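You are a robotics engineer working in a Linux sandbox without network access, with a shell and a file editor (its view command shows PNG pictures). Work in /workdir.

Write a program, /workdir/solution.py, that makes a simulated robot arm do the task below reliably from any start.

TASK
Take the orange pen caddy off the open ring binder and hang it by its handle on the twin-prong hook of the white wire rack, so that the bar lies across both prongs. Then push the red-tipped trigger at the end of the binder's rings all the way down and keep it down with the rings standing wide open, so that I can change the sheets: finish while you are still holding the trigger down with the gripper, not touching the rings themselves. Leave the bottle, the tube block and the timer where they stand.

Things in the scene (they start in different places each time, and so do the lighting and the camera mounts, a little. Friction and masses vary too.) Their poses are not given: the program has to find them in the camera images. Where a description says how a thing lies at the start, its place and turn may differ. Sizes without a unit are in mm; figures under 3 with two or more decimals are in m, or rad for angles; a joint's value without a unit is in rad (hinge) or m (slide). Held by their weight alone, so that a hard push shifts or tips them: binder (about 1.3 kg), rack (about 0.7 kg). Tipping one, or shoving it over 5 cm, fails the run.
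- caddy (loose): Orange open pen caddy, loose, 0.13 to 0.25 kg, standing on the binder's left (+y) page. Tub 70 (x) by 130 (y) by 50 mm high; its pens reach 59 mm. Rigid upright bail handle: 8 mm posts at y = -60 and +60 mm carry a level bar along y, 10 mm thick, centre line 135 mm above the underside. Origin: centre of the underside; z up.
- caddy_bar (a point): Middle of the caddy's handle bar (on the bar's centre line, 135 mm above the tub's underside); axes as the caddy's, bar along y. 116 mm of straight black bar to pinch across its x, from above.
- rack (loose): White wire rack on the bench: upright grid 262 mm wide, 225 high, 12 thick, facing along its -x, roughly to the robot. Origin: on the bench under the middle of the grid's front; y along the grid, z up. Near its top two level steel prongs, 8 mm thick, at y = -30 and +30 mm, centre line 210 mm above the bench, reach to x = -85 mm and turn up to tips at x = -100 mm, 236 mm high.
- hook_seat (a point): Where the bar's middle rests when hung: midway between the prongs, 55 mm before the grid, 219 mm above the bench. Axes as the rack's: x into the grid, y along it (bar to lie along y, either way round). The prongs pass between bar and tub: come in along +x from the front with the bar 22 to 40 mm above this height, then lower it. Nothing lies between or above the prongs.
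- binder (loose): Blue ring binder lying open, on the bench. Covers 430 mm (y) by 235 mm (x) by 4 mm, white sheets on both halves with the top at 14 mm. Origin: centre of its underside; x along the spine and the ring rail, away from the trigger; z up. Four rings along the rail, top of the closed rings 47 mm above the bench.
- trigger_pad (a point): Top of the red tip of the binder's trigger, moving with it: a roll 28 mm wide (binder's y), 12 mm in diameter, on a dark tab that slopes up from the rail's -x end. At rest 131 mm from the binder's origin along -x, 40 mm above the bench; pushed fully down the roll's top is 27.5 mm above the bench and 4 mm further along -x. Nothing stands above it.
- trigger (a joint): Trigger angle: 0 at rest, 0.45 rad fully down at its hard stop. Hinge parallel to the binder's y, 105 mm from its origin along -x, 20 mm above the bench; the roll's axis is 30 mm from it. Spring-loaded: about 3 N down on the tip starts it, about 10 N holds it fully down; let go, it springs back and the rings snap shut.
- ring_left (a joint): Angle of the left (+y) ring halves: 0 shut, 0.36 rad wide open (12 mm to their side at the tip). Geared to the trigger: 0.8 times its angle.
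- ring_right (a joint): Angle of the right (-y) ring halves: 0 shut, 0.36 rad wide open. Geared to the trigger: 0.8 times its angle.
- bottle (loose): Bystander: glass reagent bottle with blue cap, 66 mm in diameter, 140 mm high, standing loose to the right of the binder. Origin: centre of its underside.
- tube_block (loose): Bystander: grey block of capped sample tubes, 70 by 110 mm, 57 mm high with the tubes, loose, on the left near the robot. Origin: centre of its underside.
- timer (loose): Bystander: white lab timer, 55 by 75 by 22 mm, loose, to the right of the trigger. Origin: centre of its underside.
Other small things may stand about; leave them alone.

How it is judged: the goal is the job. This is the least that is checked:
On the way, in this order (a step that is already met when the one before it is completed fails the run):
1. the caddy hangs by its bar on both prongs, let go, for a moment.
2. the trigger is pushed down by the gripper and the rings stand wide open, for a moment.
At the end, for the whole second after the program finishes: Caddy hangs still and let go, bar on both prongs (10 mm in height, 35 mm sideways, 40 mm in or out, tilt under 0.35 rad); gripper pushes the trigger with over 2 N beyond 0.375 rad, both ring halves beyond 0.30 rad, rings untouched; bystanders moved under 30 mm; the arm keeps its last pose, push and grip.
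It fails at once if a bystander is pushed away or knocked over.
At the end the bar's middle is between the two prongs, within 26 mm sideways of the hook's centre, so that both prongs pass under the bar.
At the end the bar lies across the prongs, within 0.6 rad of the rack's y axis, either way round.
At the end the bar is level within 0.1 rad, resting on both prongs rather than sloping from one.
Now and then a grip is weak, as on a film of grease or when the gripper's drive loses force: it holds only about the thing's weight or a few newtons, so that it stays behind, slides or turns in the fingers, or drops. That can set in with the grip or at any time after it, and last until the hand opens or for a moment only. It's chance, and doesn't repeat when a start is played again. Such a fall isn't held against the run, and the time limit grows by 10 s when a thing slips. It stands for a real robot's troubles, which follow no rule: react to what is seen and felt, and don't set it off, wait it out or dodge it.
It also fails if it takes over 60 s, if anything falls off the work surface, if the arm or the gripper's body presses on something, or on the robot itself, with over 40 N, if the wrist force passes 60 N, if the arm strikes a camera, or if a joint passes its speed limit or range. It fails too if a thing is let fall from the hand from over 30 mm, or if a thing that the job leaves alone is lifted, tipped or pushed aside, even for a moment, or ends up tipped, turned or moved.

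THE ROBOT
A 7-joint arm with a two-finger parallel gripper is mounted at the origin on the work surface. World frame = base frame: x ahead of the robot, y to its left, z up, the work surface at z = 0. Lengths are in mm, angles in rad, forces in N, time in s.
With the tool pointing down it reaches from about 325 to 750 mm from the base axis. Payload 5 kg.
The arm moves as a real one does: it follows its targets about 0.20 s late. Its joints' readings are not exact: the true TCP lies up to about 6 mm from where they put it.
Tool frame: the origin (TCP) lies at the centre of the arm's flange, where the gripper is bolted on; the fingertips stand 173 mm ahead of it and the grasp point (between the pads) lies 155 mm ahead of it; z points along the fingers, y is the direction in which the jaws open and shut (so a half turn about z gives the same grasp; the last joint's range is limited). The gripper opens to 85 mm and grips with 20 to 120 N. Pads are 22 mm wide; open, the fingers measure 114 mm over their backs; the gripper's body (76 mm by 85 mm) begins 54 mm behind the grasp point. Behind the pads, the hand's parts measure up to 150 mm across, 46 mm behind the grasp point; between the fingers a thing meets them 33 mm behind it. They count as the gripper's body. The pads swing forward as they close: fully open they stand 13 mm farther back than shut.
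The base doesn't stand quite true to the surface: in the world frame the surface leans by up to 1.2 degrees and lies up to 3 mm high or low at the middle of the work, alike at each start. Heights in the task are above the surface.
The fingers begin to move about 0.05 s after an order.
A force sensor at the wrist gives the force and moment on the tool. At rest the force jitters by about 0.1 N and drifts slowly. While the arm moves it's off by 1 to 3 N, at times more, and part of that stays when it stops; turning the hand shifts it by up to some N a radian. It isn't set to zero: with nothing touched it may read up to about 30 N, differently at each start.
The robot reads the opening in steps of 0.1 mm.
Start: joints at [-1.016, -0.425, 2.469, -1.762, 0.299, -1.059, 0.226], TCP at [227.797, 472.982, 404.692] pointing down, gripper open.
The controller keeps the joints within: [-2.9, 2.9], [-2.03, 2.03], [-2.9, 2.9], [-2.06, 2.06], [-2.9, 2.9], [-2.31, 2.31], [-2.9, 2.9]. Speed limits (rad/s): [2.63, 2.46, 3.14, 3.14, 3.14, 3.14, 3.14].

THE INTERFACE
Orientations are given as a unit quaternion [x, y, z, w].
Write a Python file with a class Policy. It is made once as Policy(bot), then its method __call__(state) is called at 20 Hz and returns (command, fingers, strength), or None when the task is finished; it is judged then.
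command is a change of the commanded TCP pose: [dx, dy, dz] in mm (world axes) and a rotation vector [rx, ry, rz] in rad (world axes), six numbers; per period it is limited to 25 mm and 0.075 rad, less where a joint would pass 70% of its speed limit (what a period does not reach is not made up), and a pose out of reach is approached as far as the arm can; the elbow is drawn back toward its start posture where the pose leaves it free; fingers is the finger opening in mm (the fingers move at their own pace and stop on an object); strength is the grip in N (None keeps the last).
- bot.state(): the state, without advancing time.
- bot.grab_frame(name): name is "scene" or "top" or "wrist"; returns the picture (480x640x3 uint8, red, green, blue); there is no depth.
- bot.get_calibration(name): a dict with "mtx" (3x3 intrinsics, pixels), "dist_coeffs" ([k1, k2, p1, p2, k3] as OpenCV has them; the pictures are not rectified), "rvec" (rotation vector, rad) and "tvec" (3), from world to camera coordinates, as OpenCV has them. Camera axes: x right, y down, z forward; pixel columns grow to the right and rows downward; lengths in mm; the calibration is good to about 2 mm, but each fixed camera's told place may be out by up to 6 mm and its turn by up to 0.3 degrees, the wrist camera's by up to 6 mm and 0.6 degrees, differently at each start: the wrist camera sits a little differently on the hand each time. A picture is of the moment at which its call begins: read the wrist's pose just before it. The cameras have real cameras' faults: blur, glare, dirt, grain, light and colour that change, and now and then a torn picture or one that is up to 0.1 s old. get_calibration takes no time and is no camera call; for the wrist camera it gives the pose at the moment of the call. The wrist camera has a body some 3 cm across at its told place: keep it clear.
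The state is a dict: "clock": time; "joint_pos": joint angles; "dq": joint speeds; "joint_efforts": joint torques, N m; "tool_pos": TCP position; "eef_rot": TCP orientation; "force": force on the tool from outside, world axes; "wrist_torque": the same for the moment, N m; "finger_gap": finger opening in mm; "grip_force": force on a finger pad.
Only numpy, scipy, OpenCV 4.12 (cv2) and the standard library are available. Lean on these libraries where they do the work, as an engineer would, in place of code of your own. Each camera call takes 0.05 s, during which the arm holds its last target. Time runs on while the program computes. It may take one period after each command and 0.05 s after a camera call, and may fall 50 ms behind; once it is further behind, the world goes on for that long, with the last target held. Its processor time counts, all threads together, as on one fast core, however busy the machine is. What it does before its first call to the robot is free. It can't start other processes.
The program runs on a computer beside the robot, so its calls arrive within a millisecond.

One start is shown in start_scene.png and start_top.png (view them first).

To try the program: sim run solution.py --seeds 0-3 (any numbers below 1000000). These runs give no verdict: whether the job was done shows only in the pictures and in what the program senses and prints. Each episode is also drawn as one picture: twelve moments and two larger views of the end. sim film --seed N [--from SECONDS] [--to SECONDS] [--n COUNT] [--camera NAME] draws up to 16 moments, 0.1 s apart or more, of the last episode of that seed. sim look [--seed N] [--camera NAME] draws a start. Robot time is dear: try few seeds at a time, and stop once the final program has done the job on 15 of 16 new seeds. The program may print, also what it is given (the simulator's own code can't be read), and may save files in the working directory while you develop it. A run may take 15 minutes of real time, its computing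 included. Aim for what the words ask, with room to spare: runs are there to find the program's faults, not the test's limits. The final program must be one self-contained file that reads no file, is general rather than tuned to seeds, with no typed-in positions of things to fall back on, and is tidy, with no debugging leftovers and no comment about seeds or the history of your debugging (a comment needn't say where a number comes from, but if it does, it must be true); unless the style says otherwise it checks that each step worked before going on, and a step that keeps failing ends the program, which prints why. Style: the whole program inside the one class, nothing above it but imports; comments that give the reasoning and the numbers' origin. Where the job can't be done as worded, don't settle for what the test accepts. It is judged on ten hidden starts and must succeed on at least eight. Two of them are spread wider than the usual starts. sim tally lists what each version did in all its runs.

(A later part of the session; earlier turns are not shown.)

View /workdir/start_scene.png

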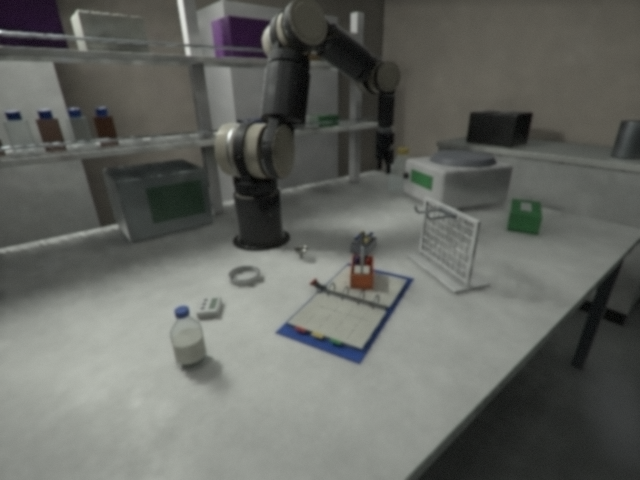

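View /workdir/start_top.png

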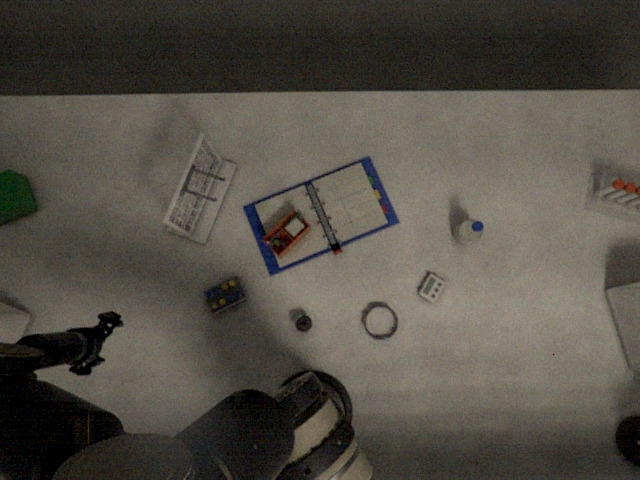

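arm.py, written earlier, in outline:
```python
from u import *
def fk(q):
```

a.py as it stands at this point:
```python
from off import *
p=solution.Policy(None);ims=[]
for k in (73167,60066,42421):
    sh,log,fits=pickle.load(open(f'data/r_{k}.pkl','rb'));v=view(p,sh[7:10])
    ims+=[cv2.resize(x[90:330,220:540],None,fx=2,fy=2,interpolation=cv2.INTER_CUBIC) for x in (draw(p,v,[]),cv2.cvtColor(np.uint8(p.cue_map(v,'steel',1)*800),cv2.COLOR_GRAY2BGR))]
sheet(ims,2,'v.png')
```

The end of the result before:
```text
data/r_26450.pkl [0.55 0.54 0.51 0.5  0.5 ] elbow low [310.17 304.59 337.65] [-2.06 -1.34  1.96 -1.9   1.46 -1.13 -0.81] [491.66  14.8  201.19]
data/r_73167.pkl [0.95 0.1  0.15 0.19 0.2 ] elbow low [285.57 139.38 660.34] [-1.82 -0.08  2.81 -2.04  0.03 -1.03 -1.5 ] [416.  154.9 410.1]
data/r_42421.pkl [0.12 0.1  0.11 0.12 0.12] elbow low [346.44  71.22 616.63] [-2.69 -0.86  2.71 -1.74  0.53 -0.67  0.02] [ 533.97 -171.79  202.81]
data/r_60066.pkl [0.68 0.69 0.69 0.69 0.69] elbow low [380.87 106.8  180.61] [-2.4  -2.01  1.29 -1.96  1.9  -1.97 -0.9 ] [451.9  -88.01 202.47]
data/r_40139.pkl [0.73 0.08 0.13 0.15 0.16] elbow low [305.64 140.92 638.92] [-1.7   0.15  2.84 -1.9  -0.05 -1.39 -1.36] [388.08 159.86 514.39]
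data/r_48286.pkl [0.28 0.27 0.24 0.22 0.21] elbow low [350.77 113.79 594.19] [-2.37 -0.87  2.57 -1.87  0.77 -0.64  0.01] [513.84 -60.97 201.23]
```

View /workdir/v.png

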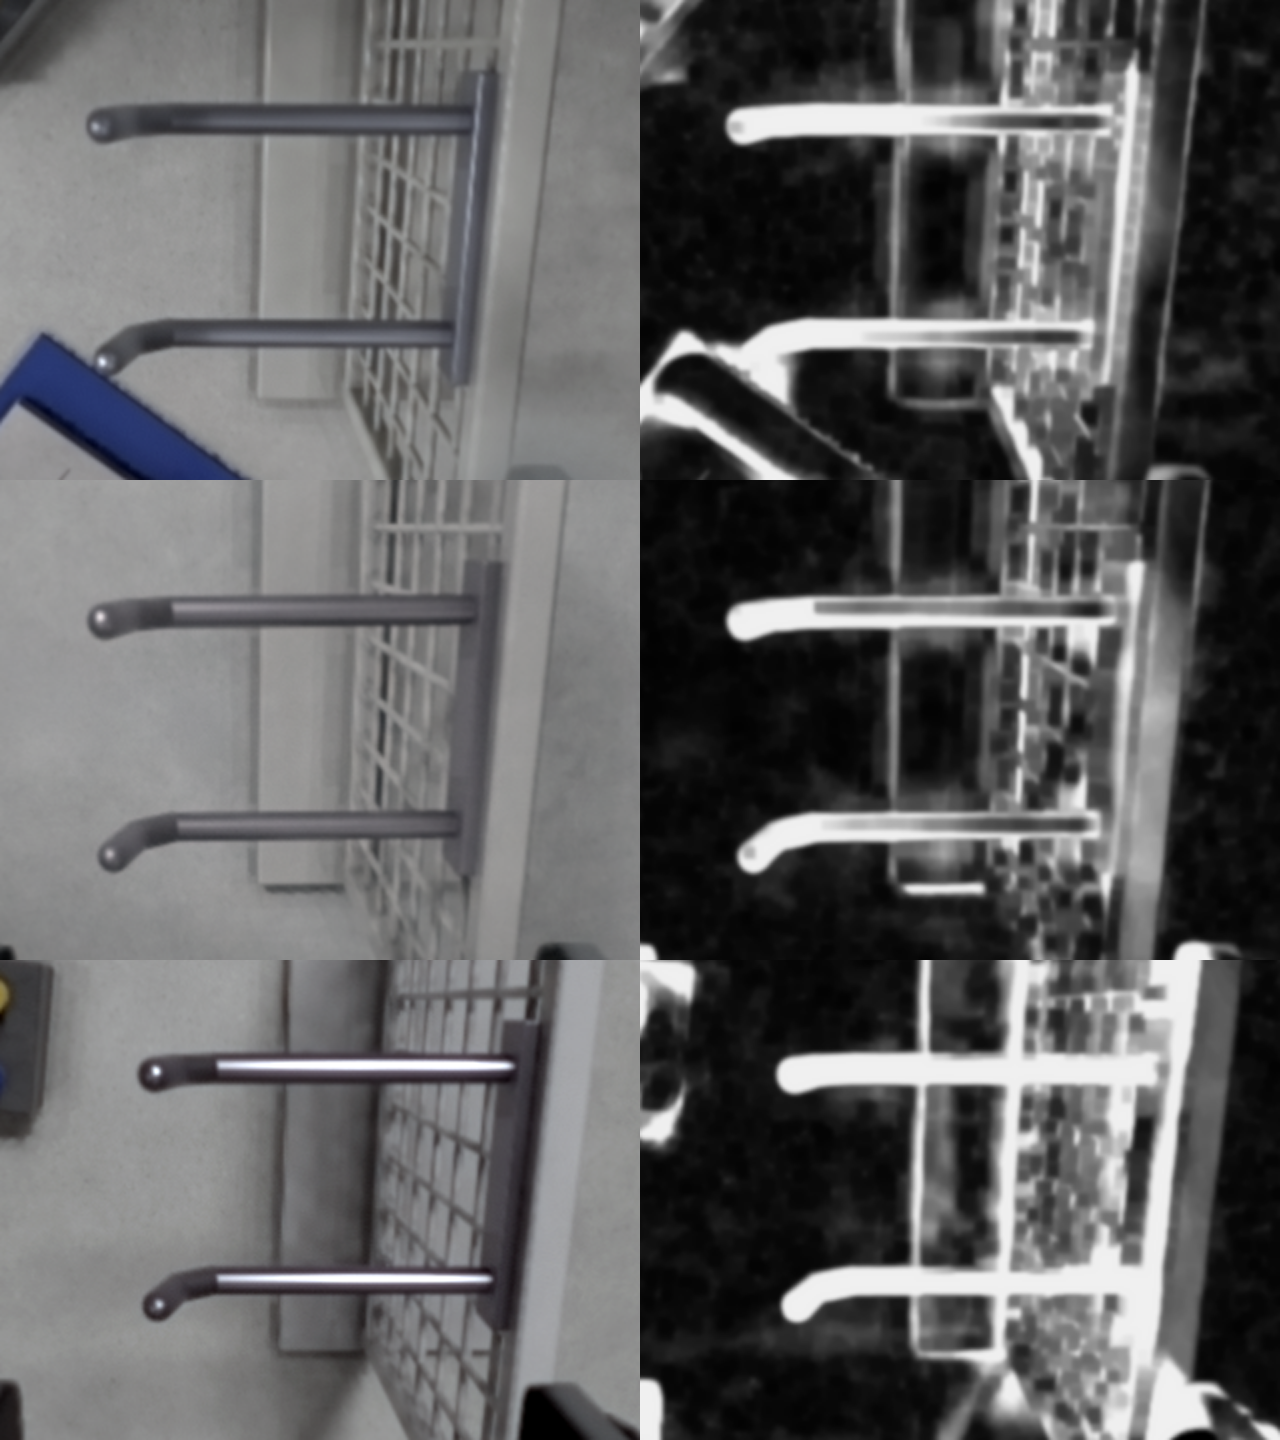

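```bash
cd /workdir; cat > a.py <<'E'
from arm import *
for k in (26450,48286):
    log=pickle.load(open(f'data/r_{k}.pkl','rb'))[1];q=Q0.copy()
    for i,l in enumerate(log[:-4]):
        t=l['target'];c,s=np.cos(t[3]),np.sin(t[3]);q=ik(q,t[:3],np.array([[c,s,0],[s,-c,0],[0,0,-1]]),.01)
        if i%12==0 and l['clock']<26:
            m=log[i+4]['joint_pos'];p,_,J,ps=fk(m);n=np.linalg.svd(J)[2][-1];n*=np.sign(n[2]);
            print('%.1f'%l['clock'],t.round(),m,q,'D %.0f'%np.linalg.norm(p+[0,0,199.5-362.6]),ps[3].round(),'null: pull %.2f vel %.3f'%(n@(Q0-m),n@(log[i+5]['joint_pos']-log[i+3]['joint_pos'])/2) if i+5<len(log) else '')
E
python3 a.py
```

```text
0.0 [228. 473. 405.   1.] [-1.02 -0.42  2.47 -1.76  0.3  -1.06  0.23] [-1.02 -0.42  2.47 -1.76  0.3  -1.06  0.23] D 578 [  3. 206. 746.] null: pull -0.00 vel 0.000
1.6 [228. 473. 467.   1.] [-0.97 -0.34  2.41 -1.67  0.24 -1.21  0.26] [-0.96 -0.34  2.41 -1.67  0.24 -1.23  0.27] D 605 [ 11. 179. 759.] null: pull 0.00 vel -0.001
2.2 [308. 440. 473.   2.] [-1.2  -0.34  2.52 -1.61  0.21 -1.26 -0.24] [-1.23 -0.35  2.54 -1.6   0.2  -1.26 -0.29] D 619 [ 51. 172. 759.] null: pull 0.01 vel -0.002
2.8 [438. 386. 478.   2.] [-1.63 -0.46  2.68 -1.4   0.2  -1.33 -1.18] [-1.67 -0.47  2.73 -1.38  0.19 -1.34 -1.23] D 660 [121. 181. 740.] null: pull 0.03 vel -0.005
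3.4 [498. 361. 480.   3.] [-1.83 -0.56  2.73 -1.23  0.22 -1.39 -1.68] [-1.86 -0.55  2.8  -1.22  0.18 -1.4  -1.66] D 691 [164. 190. 719.] null: pull 0.13 vel -0.007
4.0 [498. 360. 480.   3.] [-1.8  -0.57  2.68 -1.23  0.25 -1.39 -1.72] [-1.86 -0.55  2.8  -1.22  0.18 -1.4  -1.66] D 692 [160. 196. 717.] null: pull 0.24 vel -0.003
4.8 [547. 262. 461.   2.] [-1.89 -0.59  2.54 -1.31  0.33 -1.34 -1.49] [-1.96 -0.56  2.67 -1.31  0.25 -1.33 -1.39] D 678 [178. 190. 712.] null: pull 0.43 vel -0.000
5.4 [601. 154. 440.   2.] [-2.08 -0.69  2.45 -1.29  0.43 -1.31 -1.2 ] [-2.13 -0.65  2.57 -1.29  0.35 -1.3  -1.11] D 678 [226. 180. 688.] null: pull 0.53 vel 0.004
6.0 [603. 151. 390.   2.] [-2.11 -0.73  2.5  -1.36  0.44 -1.2  -1.18] [-2.15 -0.69  2.61 -1.37  0.36 -1.18 -1.11] D 662 [238. 183. 678.] null: pull 0.49 vel 0.003
6.8 [603. 147. 380.   2.] [-2.13 -0.72  2.54 -1.38  0.42 -1.17 -1.17] [-2.17 -0.69  2.63 -1.39  0.35 -1.15 -1.11] D 659 [240. 178. 679.] null: pull 0.43 vel 0.003
7.4 [604. 135. 321.   2.] [-2.17 -0.77  2.6  -1.45  0.43 -1.04 -1.21] [-2.21 -0.75  2.69 -1.46  0.36 -1.02 -1.15] D 640 [257. 180. 664.] null: pull 0.43 vel 0.002
8.0 [604. 135. 299.   2.] [-2.19 -0.8   2.63 -1.47  0.44 -0.98 -1.22] [-2.23 -0.77  2.72 -1.48  0.35 -0.97 -1.15] D 634 [265. 183. 655.] null: pull 0.43 vel 0.002
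8.6 [604. 135. 299.   2.] [-2.19 -0.8   2.64 -1.47  0.43 -0.98 -1.21] [-2.24 -0.77  2.74 -1.48  0.34 -0.97 -1.13] D 634 [266. 182. 656.] null: pull 0.41 vel 0.000
9.4 [604. 135. 366.   2.] [-2.17 -0.72  2.6  -1.42  0.39 -1.11 -1.18] [-2.22 -0.68  2.7  -1.41  0.3  -1.11 -1.11] D 650 [248. 167. 679.] null: pull 0.33 vel 0.001
10.0 [578. 155. 407.   2.] [-2.1  -0.62  2.6  -1.44  0.33 -1.18 -1.23] [-2.15 -0.57  2.72 -1.45  0.25 -1.17 -1.17] D 648 [219. 154. 706.] null: pull 0.25 vel -0.000
10.6 [473. 235. 407.   2.] [-1.84 -0.38  2.7  -1.72  0.19 -1.08 -1.48] [-1.93 -0.35  2.87 -1.72  0.11 -1.08 -1.42] D 586 [148. 123. 753.] null: pull 0.06 vel -0.006
11.2 [423. 273. 407.   3.] [-1.69 -0.29  2.75 -1.83  0.13 -1.05 -1.61] [-1.8  -0.28  2.89 -1.81  0.08 -1.06 -1.55] D 560 [124. 107. 766.] null: pull -0.02 vel -0.004
11.9 [436. 296. 407.   3.] [-1.68 -0.35  2.71 -1.75  0.17 -1.07 -1.65] [-1.79 -0.35  2.86 -1.72  0.11 -1.08 -1.58] D 579 [126. 131. 758.] null: pull 0.13 vel -0.006
12.5 [479. 369. 404.   3.] [-1.75 -0.6   2.69 -1.44  0.26 -1.17 -1.71] [-1.84 -0.57  2.85 -1.41  0.17 -1.18 -1.62] D 647 [151. 213. 711.] null: pull 0.37 vel -0.004
13.1 [479. 370. 379.   3.] [-1.75 -0.63  2.68 -1.45  0.3  -1.12 -1.73] [-1.85 -0.59  2.87 -1.45  0.17 -1.12 -1.63] D 643 [153. 226. 702.] null: pull 0.47 vel -0.003
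13.7 [479. 370. 378.   3.] [-1.74 -0.64  2.66 -1.46  0.31 -1.12 -1.75] [-1.85 -0.6   2.87 -1.45  0.17 -1.12 -1.62] D 643 [151. 230. 700.] null: pull 0.52 vel -0.002
14.3 [479. 370. 373.   3.] [-1.73 -0.65  2.65 -1.46  0.32 -1.11 -1.76] [-1.85 -0.6   2.88 -1.45  0.17 -1.11 -1.62] D 641 [150. 234. 698.] null: pull 0.56 vel -0.002
14.9 [479. 370. 368.   3.] [-1.73 -0.66  2.64 -1.47  0.33 -1.1  -1.77] [-1.86 -0.61  2.88 -1.46  0.16 -1.1  -1.62] D 639 [150. 237. 695.] null: pull 0.60 vel -0.001
15.5 [479. 370. 364.   3.] [-1.73 -0.67  2.64 -1.47  0.34 -1.09 -1.78] [-1.86 -0.61  2.89 -1.47  0.16 -1.09 -1.62] D 638 [150. 240. 693.] null: pull 0.62 vel -0.001
16.1 [479. 370. 400.   3.] [-1.71 -0.64  2.61 -1.43  0.33 -1.16 -1.77] [-1.85 -0.57  2.87 -1.41  0.16 -1.18 -1.61] D 648 [145. 232. 701.] null: pull 0.60 vel -0.001
16.7 [479. 370. 471.   3.] [-1.7  -0.58  2.56 -1.3   0.31 -1.35 -1.75] [-1.83 -0.52  2.84 -1.28  0.15 -1.36 -1.61] D 679 [139. 213. 716.] null: pull 0.52 vel -0.001
17.5 [478. 363. 471.   3.] [-1.69 -0.57  2.54 -1.32  0.32 -1.35 -1.71] [-1.82 -0.51  2.82 -1.31  0.16 -1.35 -1.57] D 675 [136. 213. 717.] null: pull 0.55 vel -0.000
18.1 [467. 300. 467.   2.] [-1.59 -0.48  2.39 -1.52  0.34 -1.28 -1.4 ] [-1.75 -0.39  2.69 -1.53  0.17 -1.27 -1.2 ] D 637 [115. 192. 736.] null: pull 0.66 vel 0.003
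18.7 [450. 200. 461.   1.] [-1.43 -0.38  2.08 -1.77  0.36 -1.2  -0.92] [-1.6  -0.18  2.48 -1.81  0.12 -1.19 -0.57] D 580 [ 87. 172. 753.] null: pull 0.83 vel 0.006
19.3 [432.  97. 455.   1.] [-1.41 -0.44  1.76 -1.91  0.47 -1.18 -0.55] [-1.59  0.12  2.48 -2.03 -0.08 -1.21  0.25] D 533 [ 79. 196. 743.] null: pull 0.74 vel 0.001
19.9 [420.  25. 451.   0.] [-1.53 -0.52  1.64 -1.96  0.57 -1.2  -0.3 ] [-1.96  0.12  2.75 -2.06 -0.05 -1.19  0.64] D 511 [103. 214. 728.] null: pull 0.72 vel -0.000
20.5 [417.  12. 403.   0.] [-1.65 -0.59  1.73 -2.04  0.68 -1.1  -0.31] [-2.2  -0.05  2.9  -2.06  0.02 -1.03  0.62] D 485 [128. 225. 713.] null: pull 0.84 vel -0.055
21.1 [417.  12. 288.   0.] [-2.01 -1.48  1.52 -2.06  1.45 -1.56 -0.98] [-2.31 -0.4   2.9  -2.06  0.16 -0.7   0.42] D 436 [278. 333. 400.] null: pull 1.98 vel -0.097
21.7 [417.  12. 280.   0.] [-2.06 -1.6   1.44 -2.06  1.55 -1.7  -1.04] [-2.31 -0.43  2.9  -2.06  0.17 -0.68  0.4 ] D 435 [294. 321. 349.] null: pull 2.12 vel -0.002
22.4 [424.  12. 278.   0.] [-2.06 -1.62  1.45 -2.05  1.56 -1.7  -1.03] [-2.31 -0.44  2.9  -2.06  0.18 -0.67  0.4 ] D 440 [296. 319. 342.] null: pull 2.13 vel 0.000
23.0 [491.  15. 260.   0.] [-2.12 -1.62  1.5  -1.86  1.6  -1.65 -0.89] [-2.34 -0.54  2.89 -2.01  0.22 -0.62  0.34] D 498 [313. 302. 340.] null: pull 2.12 vel 0.014
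23.6 [492.  15. 227.   0.] [-2.09 -1.6   1.63 -1.87  1.62 -1.53 -0.89] [-2.34 -0.63  2.89 -2.01  0.29 -0.54  0.28] D 497 [305. 311. 349.] null: pull 1.94 vel 0.011
24.2 [492.  15. 227.   0.] [-2.08 -1.55  1.69 -1.88  1.59 -1.46 -0.88] [-2.32 -0.64  2.86 -2.01  0.33 -0.54  0.24] D 496 [301. 315. 370.] null: pull 1.85 vel 0.018
25.0 [492.  15. 225.   0.] [-2.07 -1.51  1.73 -1.88  1.56 -1.4  -0.87] [-2.31 -0.65  2.83 -2.    0.37 -0.54  0.2 ] D 496 [298. 316. 389.] null: pull 1.77 vel 0.007
25.6 [492.  15. 220.   0.] [-2.06 -1.48  1.78 -1.88  1.54 -1.35 -0.86] [-2.3  -0.67  2.82 -2.    0.4  -0.53  0.17] D 496 [296. 317. 402.] null: pull 1.70 vel 0.006
0.0 [228. 473. 405.   1.] [-1.02 -0.42  2.47 -1.76  0.3  -1.06  0.23] [-1.02 -0.42  2.47 -1.76  0.3  -1.06  0.23] D 578 [  3. 206. 746.] null: pull -0.00 vel 0.000
1.3 [228. 473. 467.   1.] [-0.97 -0.34  2.41 -1.67  0.24 -1.21  0.26] [-0.97 -0.34  2.41 -1.67  0.24 -1.23  0.27] D 605 [ 11. 179. 759.] null: pull 0.00 vel -0.001
1.9 [318. 442. 474.   2.] [-1.23 -0.36  2.54 -1.58  0.21 -1.27 -0.29] [-1.27 -0.37  2.56 -1.57  0.21 -1.27 -0.35] D 625 [ 55. 178. 756.] null: pull 0.00 vel -0.002
2.5 [441. 400. 479.   2.] [-1.64 -0.5   2.69 -1.34  0.21 -1.35 -1.17] [-1.69 -0.5   2.74 -1.32  0.19 -1.36 -1.21] D 671 [125. 192. 733.] null: pull 0.03 vel -0.005
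3.1 [464. 393. 480.   2.] [-1.72 -0.55  2.69 -1.27  0.23 -1.38 -1.41] [-1.76 -0.53  2.76 -1.26  0.19 -1.38 -1.37] D 686 [141. 200. 723.] null: pull 0.13 vel -0.005
3.9 [475. 375. 478.   2.] [-1.72 -0.55  2.64 -1.28  0.26 -1.37 -1.43] [-1.78 -0.53  2.75 -1.28  0.2  -1.37 -1.37] D 683 [142. 203. 721.] null: pull 0.23 vel -0.003
4.5 [547. 266. 466.   2.] [-1.89 -0.58  2.57 -1.3   0.31 -1.35 -1.44] [-1.97 -0.56  2.69 -1.29  0.24 -1.34 -1.37] D 679 [178. 185. 715.] null: pull 0.34 vel -0.001
5.1 [640. 123. 451.   2.] [-2.23 -0.73  2.54 -1.13  0.39 -1.39 -1.42] [-2.29 -0.71  2.64 -1.11  0.32 -1.39 -1.36] D 710 [259. 155. 677.] null: pull 0.41 vel 0.001
5.7 [703.  27. 441.   2.] [-2.51 -0.9   2.57 -0.83  0.44 -1.5  -1.33] [-2.54 -0.89  2.65 -0.81  0.38 -1.51 -1.3 ] D 753 [332. 106. 623.] null: pull 0.38 vel 0.003
6.3 [708.  19. 393.   2.] [-2.53 -0.94  2.61 -0.88  0.43 -1.41 -1.33] [-2.55 -0.92  2.68 -0.89  0.37 -1.4  -1.3 ] D 746 [341. 104. 612.] null: pull 0.33 vel 0.002
7.2 [707.  19. 387.   2.] [-2.53 -0.94  2.63 -0.91  0.41 -1.38 -1.32] [-2.55 -0.92  2.69 -0.91  0.36 -1.38 -1.29] D 743 [342. 103. 612.] null: pull 0.30 vel 0.001
7.8 [700.  14. 328.   2.] [-2.52 -0.95  2.65 -1.04  0.42 -1.24 -1.33] [-2.54 -0.94  2.72 -1.05  0.36 -1.22 -1.29] D 720 [344. 110. 606.] null: pull 0.32 vel 0.001
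8.4 [700.  14. 295.   2.] [-2.52 -0.99  2.68 -1.08  0.42 -1.16 -1.33] [-2.55 -0.97  2.75 -1.08  0.35 -1.15 -1.29] D 712 [351. 113. 595.] null: pull 0.33 vel 0.001
9.0 [700.  14. 295.   2.] [-2.53 -0.99  2.68 -1.08  0.42 -1.16 -1.33] [-2.55 -0.96  2.76 -1.08  0.34 -1.15 -1.28] D 712 [350. 112. 595.] null: pull 0.32 vel 0.001
9.7 [700.  14. 347.   2.] [-2.53 -0.94  2.67 -1.03  0.4  -1.25 -1.31] [-2.55 -0.91  2.75 -1.02  0.33 -1.26 -1.27] D 723 [341. 106. 612.] null: pull 0.27 vel 0.001
10.3 [692.  21. 409.   2.] [-2.52 -0.88  2.65 -0.95  0.38 -1.39 -1.3 ] [-2.54 -0.85  2.73 -0.96  0.31 -1.39 -1.26] D 735 [327.  99. 633.] null: pull 0.21 vel 0.000
10.9 [628.  82. 409.   2.] [-2.33 -0.7   2.65 -1.26  0.33 -1.26 -1.35] [-2.35 -0.66  2.75 -1.28  0.25 -1.25 -1.3 ] D 684 [267. 123. 684.] null: pull 0.19 vel -0.001
11.5 [527. 176. 409.   2.] [-2.   -0.48  2.65 -1.61  0.25 -1.12 -1.35] [-2.06 -0.44  2.79 -1.62  0.16 -1.12 -1.27] D 613 [181. 130. 737.] null: pull 0.12 vel -0.004
12.1 [428. 268. 409.   2.] [-1.67 -0.31  2.66 -1.82  0.16 -1.05 -1.26] [-1.79 -0.29  2.87 -1.81  0.09 -1.06 -1.17] D 564 [122. 116. 764.] null: pull 0.01 vel -0.004
12.7 [368. 324. 409.   2.] [-1.49 -0.25  2.71 -1.88  0.12 -1.04 -1.2 ] [-1.63 -0.24  2.9  -1.85  0.07 -1.05 -1.12] D 549 [102. 112. 771.] null: pull -0.04 vel -0.001
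13.3 [363. 329. 409.   2.] [-1.47 -0.25  2.7  -1.88  0.12 -1.04 -1.2 ] [-1.6  -0.24  2.87 -1.86  0.07 -1.05 -1.13] D 548 [ 99. 113. 771.] null: pull -0.03 vel -0.001
14.1 [417. 385. 409.   2.] [-1.58 -0.47  2.69 -1.61  0.22 -1.12 -1.33] [-1.68 -0.46  2.83 -1.57  0.15 -1.13 -1.27] D 612 [113. 190. 738.] null: pull 0.21 vel -0.005
14.7 [441. 410. 384.   2.] [-1.65 -0.61  2.68 -1.46  0.29 -1.13 -1.4 ] [-1.74 -0.58  2.84 -1.46  0.18 -1.13 -1.31] D 642 [129. 232. 708.] null: pull 0.34 vel -0.003
15.3 [441. 410. 381.   2.] [-1.64 -0.63  2.66 -1.47  0.3  -1.12 -1.41] [-1.74 -0.59  2.84 -1.46  0.18 -1.12 -1.31] D 640 [128. 239. 704.] null: pull 0.40 vel -0.002
15.9 [441. 410. 377.   2.] [-1.63 -0.64  2.65 -1.48  0.32 -1.11 -1.43] [-1.74 -0.59  2.84 -1.47  0.18 -1.11 -1.31] D 639 [126. 243. 701.] null: pull 0.44 vel -0.002
16.5 [441. 410. 372.   2.] [-1.63 -0.65  2.64 -1.48  0.33 -1.1  -1.44] [-1.74 -0.6   2.85 -1.47  0.18 -1.1  -1.31] D 637 [125. 246. 699.] null: pull 0.48 vel -0.001
17.1 [441. 410. 367.   2.] [-1.63 -0.65  2.64 -1.49  0.34 -1.09 -1.44] [-1.74 -0.6   2.85 -1.48  0.18 -1.09 -1.31] D 636 [125. 250. 697.] null: pull 0.50 vel -0.001
17.7 [441. 410. 365.   2.] [-1.63 -0.66  2.63 -1.49  0.35 -1.08 -1.45] [-1.74 -0.6   2.85 -1.48  0.18 -1.08 -1.31] D 635 [124. 252. 696.] null: pull 0.52 vel -0.001
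18.3 [441. 410. 445.   2.] [-1.6  -0.59  2.58 -1.38  0.32 -1.26 -1.43] [-1.72 -0.53  2.81 -1.36  0.17 -1.28 -1.3 ] D 662 [118. 229. 714.] null: pull 0.45 vel -0.001
18.9 [441. 410. 473.   2.] [-1.6  -0.57  2.55 -1.31  0.31 -1.35 -1.42] [-1.71 -0.52  2.79 -1.3   0.17 -1.35 -1.3 ] D 677 [116. 224. 718.] null: pull 0.44 vel -0.001
19.6 [441. 379. 471.   2.] [-1.56 -0.53  2.49 -1.4   0.32 -1.32 -1.3 ] [-1.69 -0.46  2.74 -1.4   0.18 -1.32 -1.16] D 661 [109. 213. 727.] null: pull 0.48 vel 0.001
20.2 [443. 282. 466.   2.] [-1.46 -0.41  2.28 -1.64  0.33 -1.24 -0.92] [-1.61 -0.31  2.56 -1.66  0.18 -1.23 -0.71] D 611 [ 91. 181. 748.] null: pull 0.60 vel 0.004
20.8 [445. 156. 460.   1.] [-1.39 -0.37  1.94 -1.84  0.37 -1.19 -0.5 ] [-1.48 -0.07  2.31 -1.91  0.06 -1.18 -0.07] D 561 [ 81. 169. 756.] null: pull 0.65 vel 0.004
21.4 [448.  37. 454.   0.] [-1.56 -0.45  1.78 -1.9   0.48 -1.18 -0.18] [-1.66  0.12  2.38 -2.02 -0.09 -1.21  0.58] D 536 [109. 183. 742.] null: pull 0.59 vel 0.001
22.0 [449. -36. 450.  -0.] [-1.77 -0.5   1.77 -1.9   0.54 -1.19  0.05] [-1.81  0.11  2.36 -2.02 -0.08 -1.2   0.84] D 534 [148. 178. 731.] null: pull 0.60 vel 0.001
22.6 [449. -44. 382.  -0.] [-1.89 -0.56  1.94 -1.99  0.62 -1.02  0.05] [-2.22 -0.13  2.71 -2.05  0.06 -0.96  0.76] D 506 [175. 176. 720.] null: pull 0.55 vel -0.005
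23.2 [449. -44. 281.  -0.] [-2.07 -0.8   2.16 -2.06  0.93 -0.83 -0.18] [-2.44 -0.44  2.9  -2.06  0.17 -0.66  0.65] D 467 [243. 211. 656.] null: pull 0.68 vel -0.014
23.8 [450. -45. 280.  -0.] [-2.08 -0.81  2.16 -2.06  0.96 -0.82 -0.21] [-2.44 -0.45  2.9  -2.06  0.18 -0.66  0.64] D 467 [246. 212. 653.] null: pull 0.70 vel 0.000
24.6 [511. -60. 263.  -0.] [-2.23 -0.9   2.24 -1.87  0.94 -0.87 -0.17] [-2.51 -0.58  2.88 -1.92  0.23 -0.67  0.53] D 520 [290. 194. 623.] null: pull 0.64 vel 0.004
25.2 [514. -61. 227.  -0.] [-2.29 -0.94  2.34 -1.85  0.95 -0.79 -0.16] [-2.51 -0.67  2.87 -1.91  0.31 -0.59  0.46] D 522 [306. 184. 611.] null: pull 0.53 vel 0.005
25.9 [514. -61. 226.  -0.] [-2.29 -0.92  2.37 -1.86  0.92 -0.77 -0.13] [-2.49 -0.69  2.83 -1.91  0.35 -0.6   0.41] D 522 [305. 178. 618.] null: pull 0.47 vel 0.005
```

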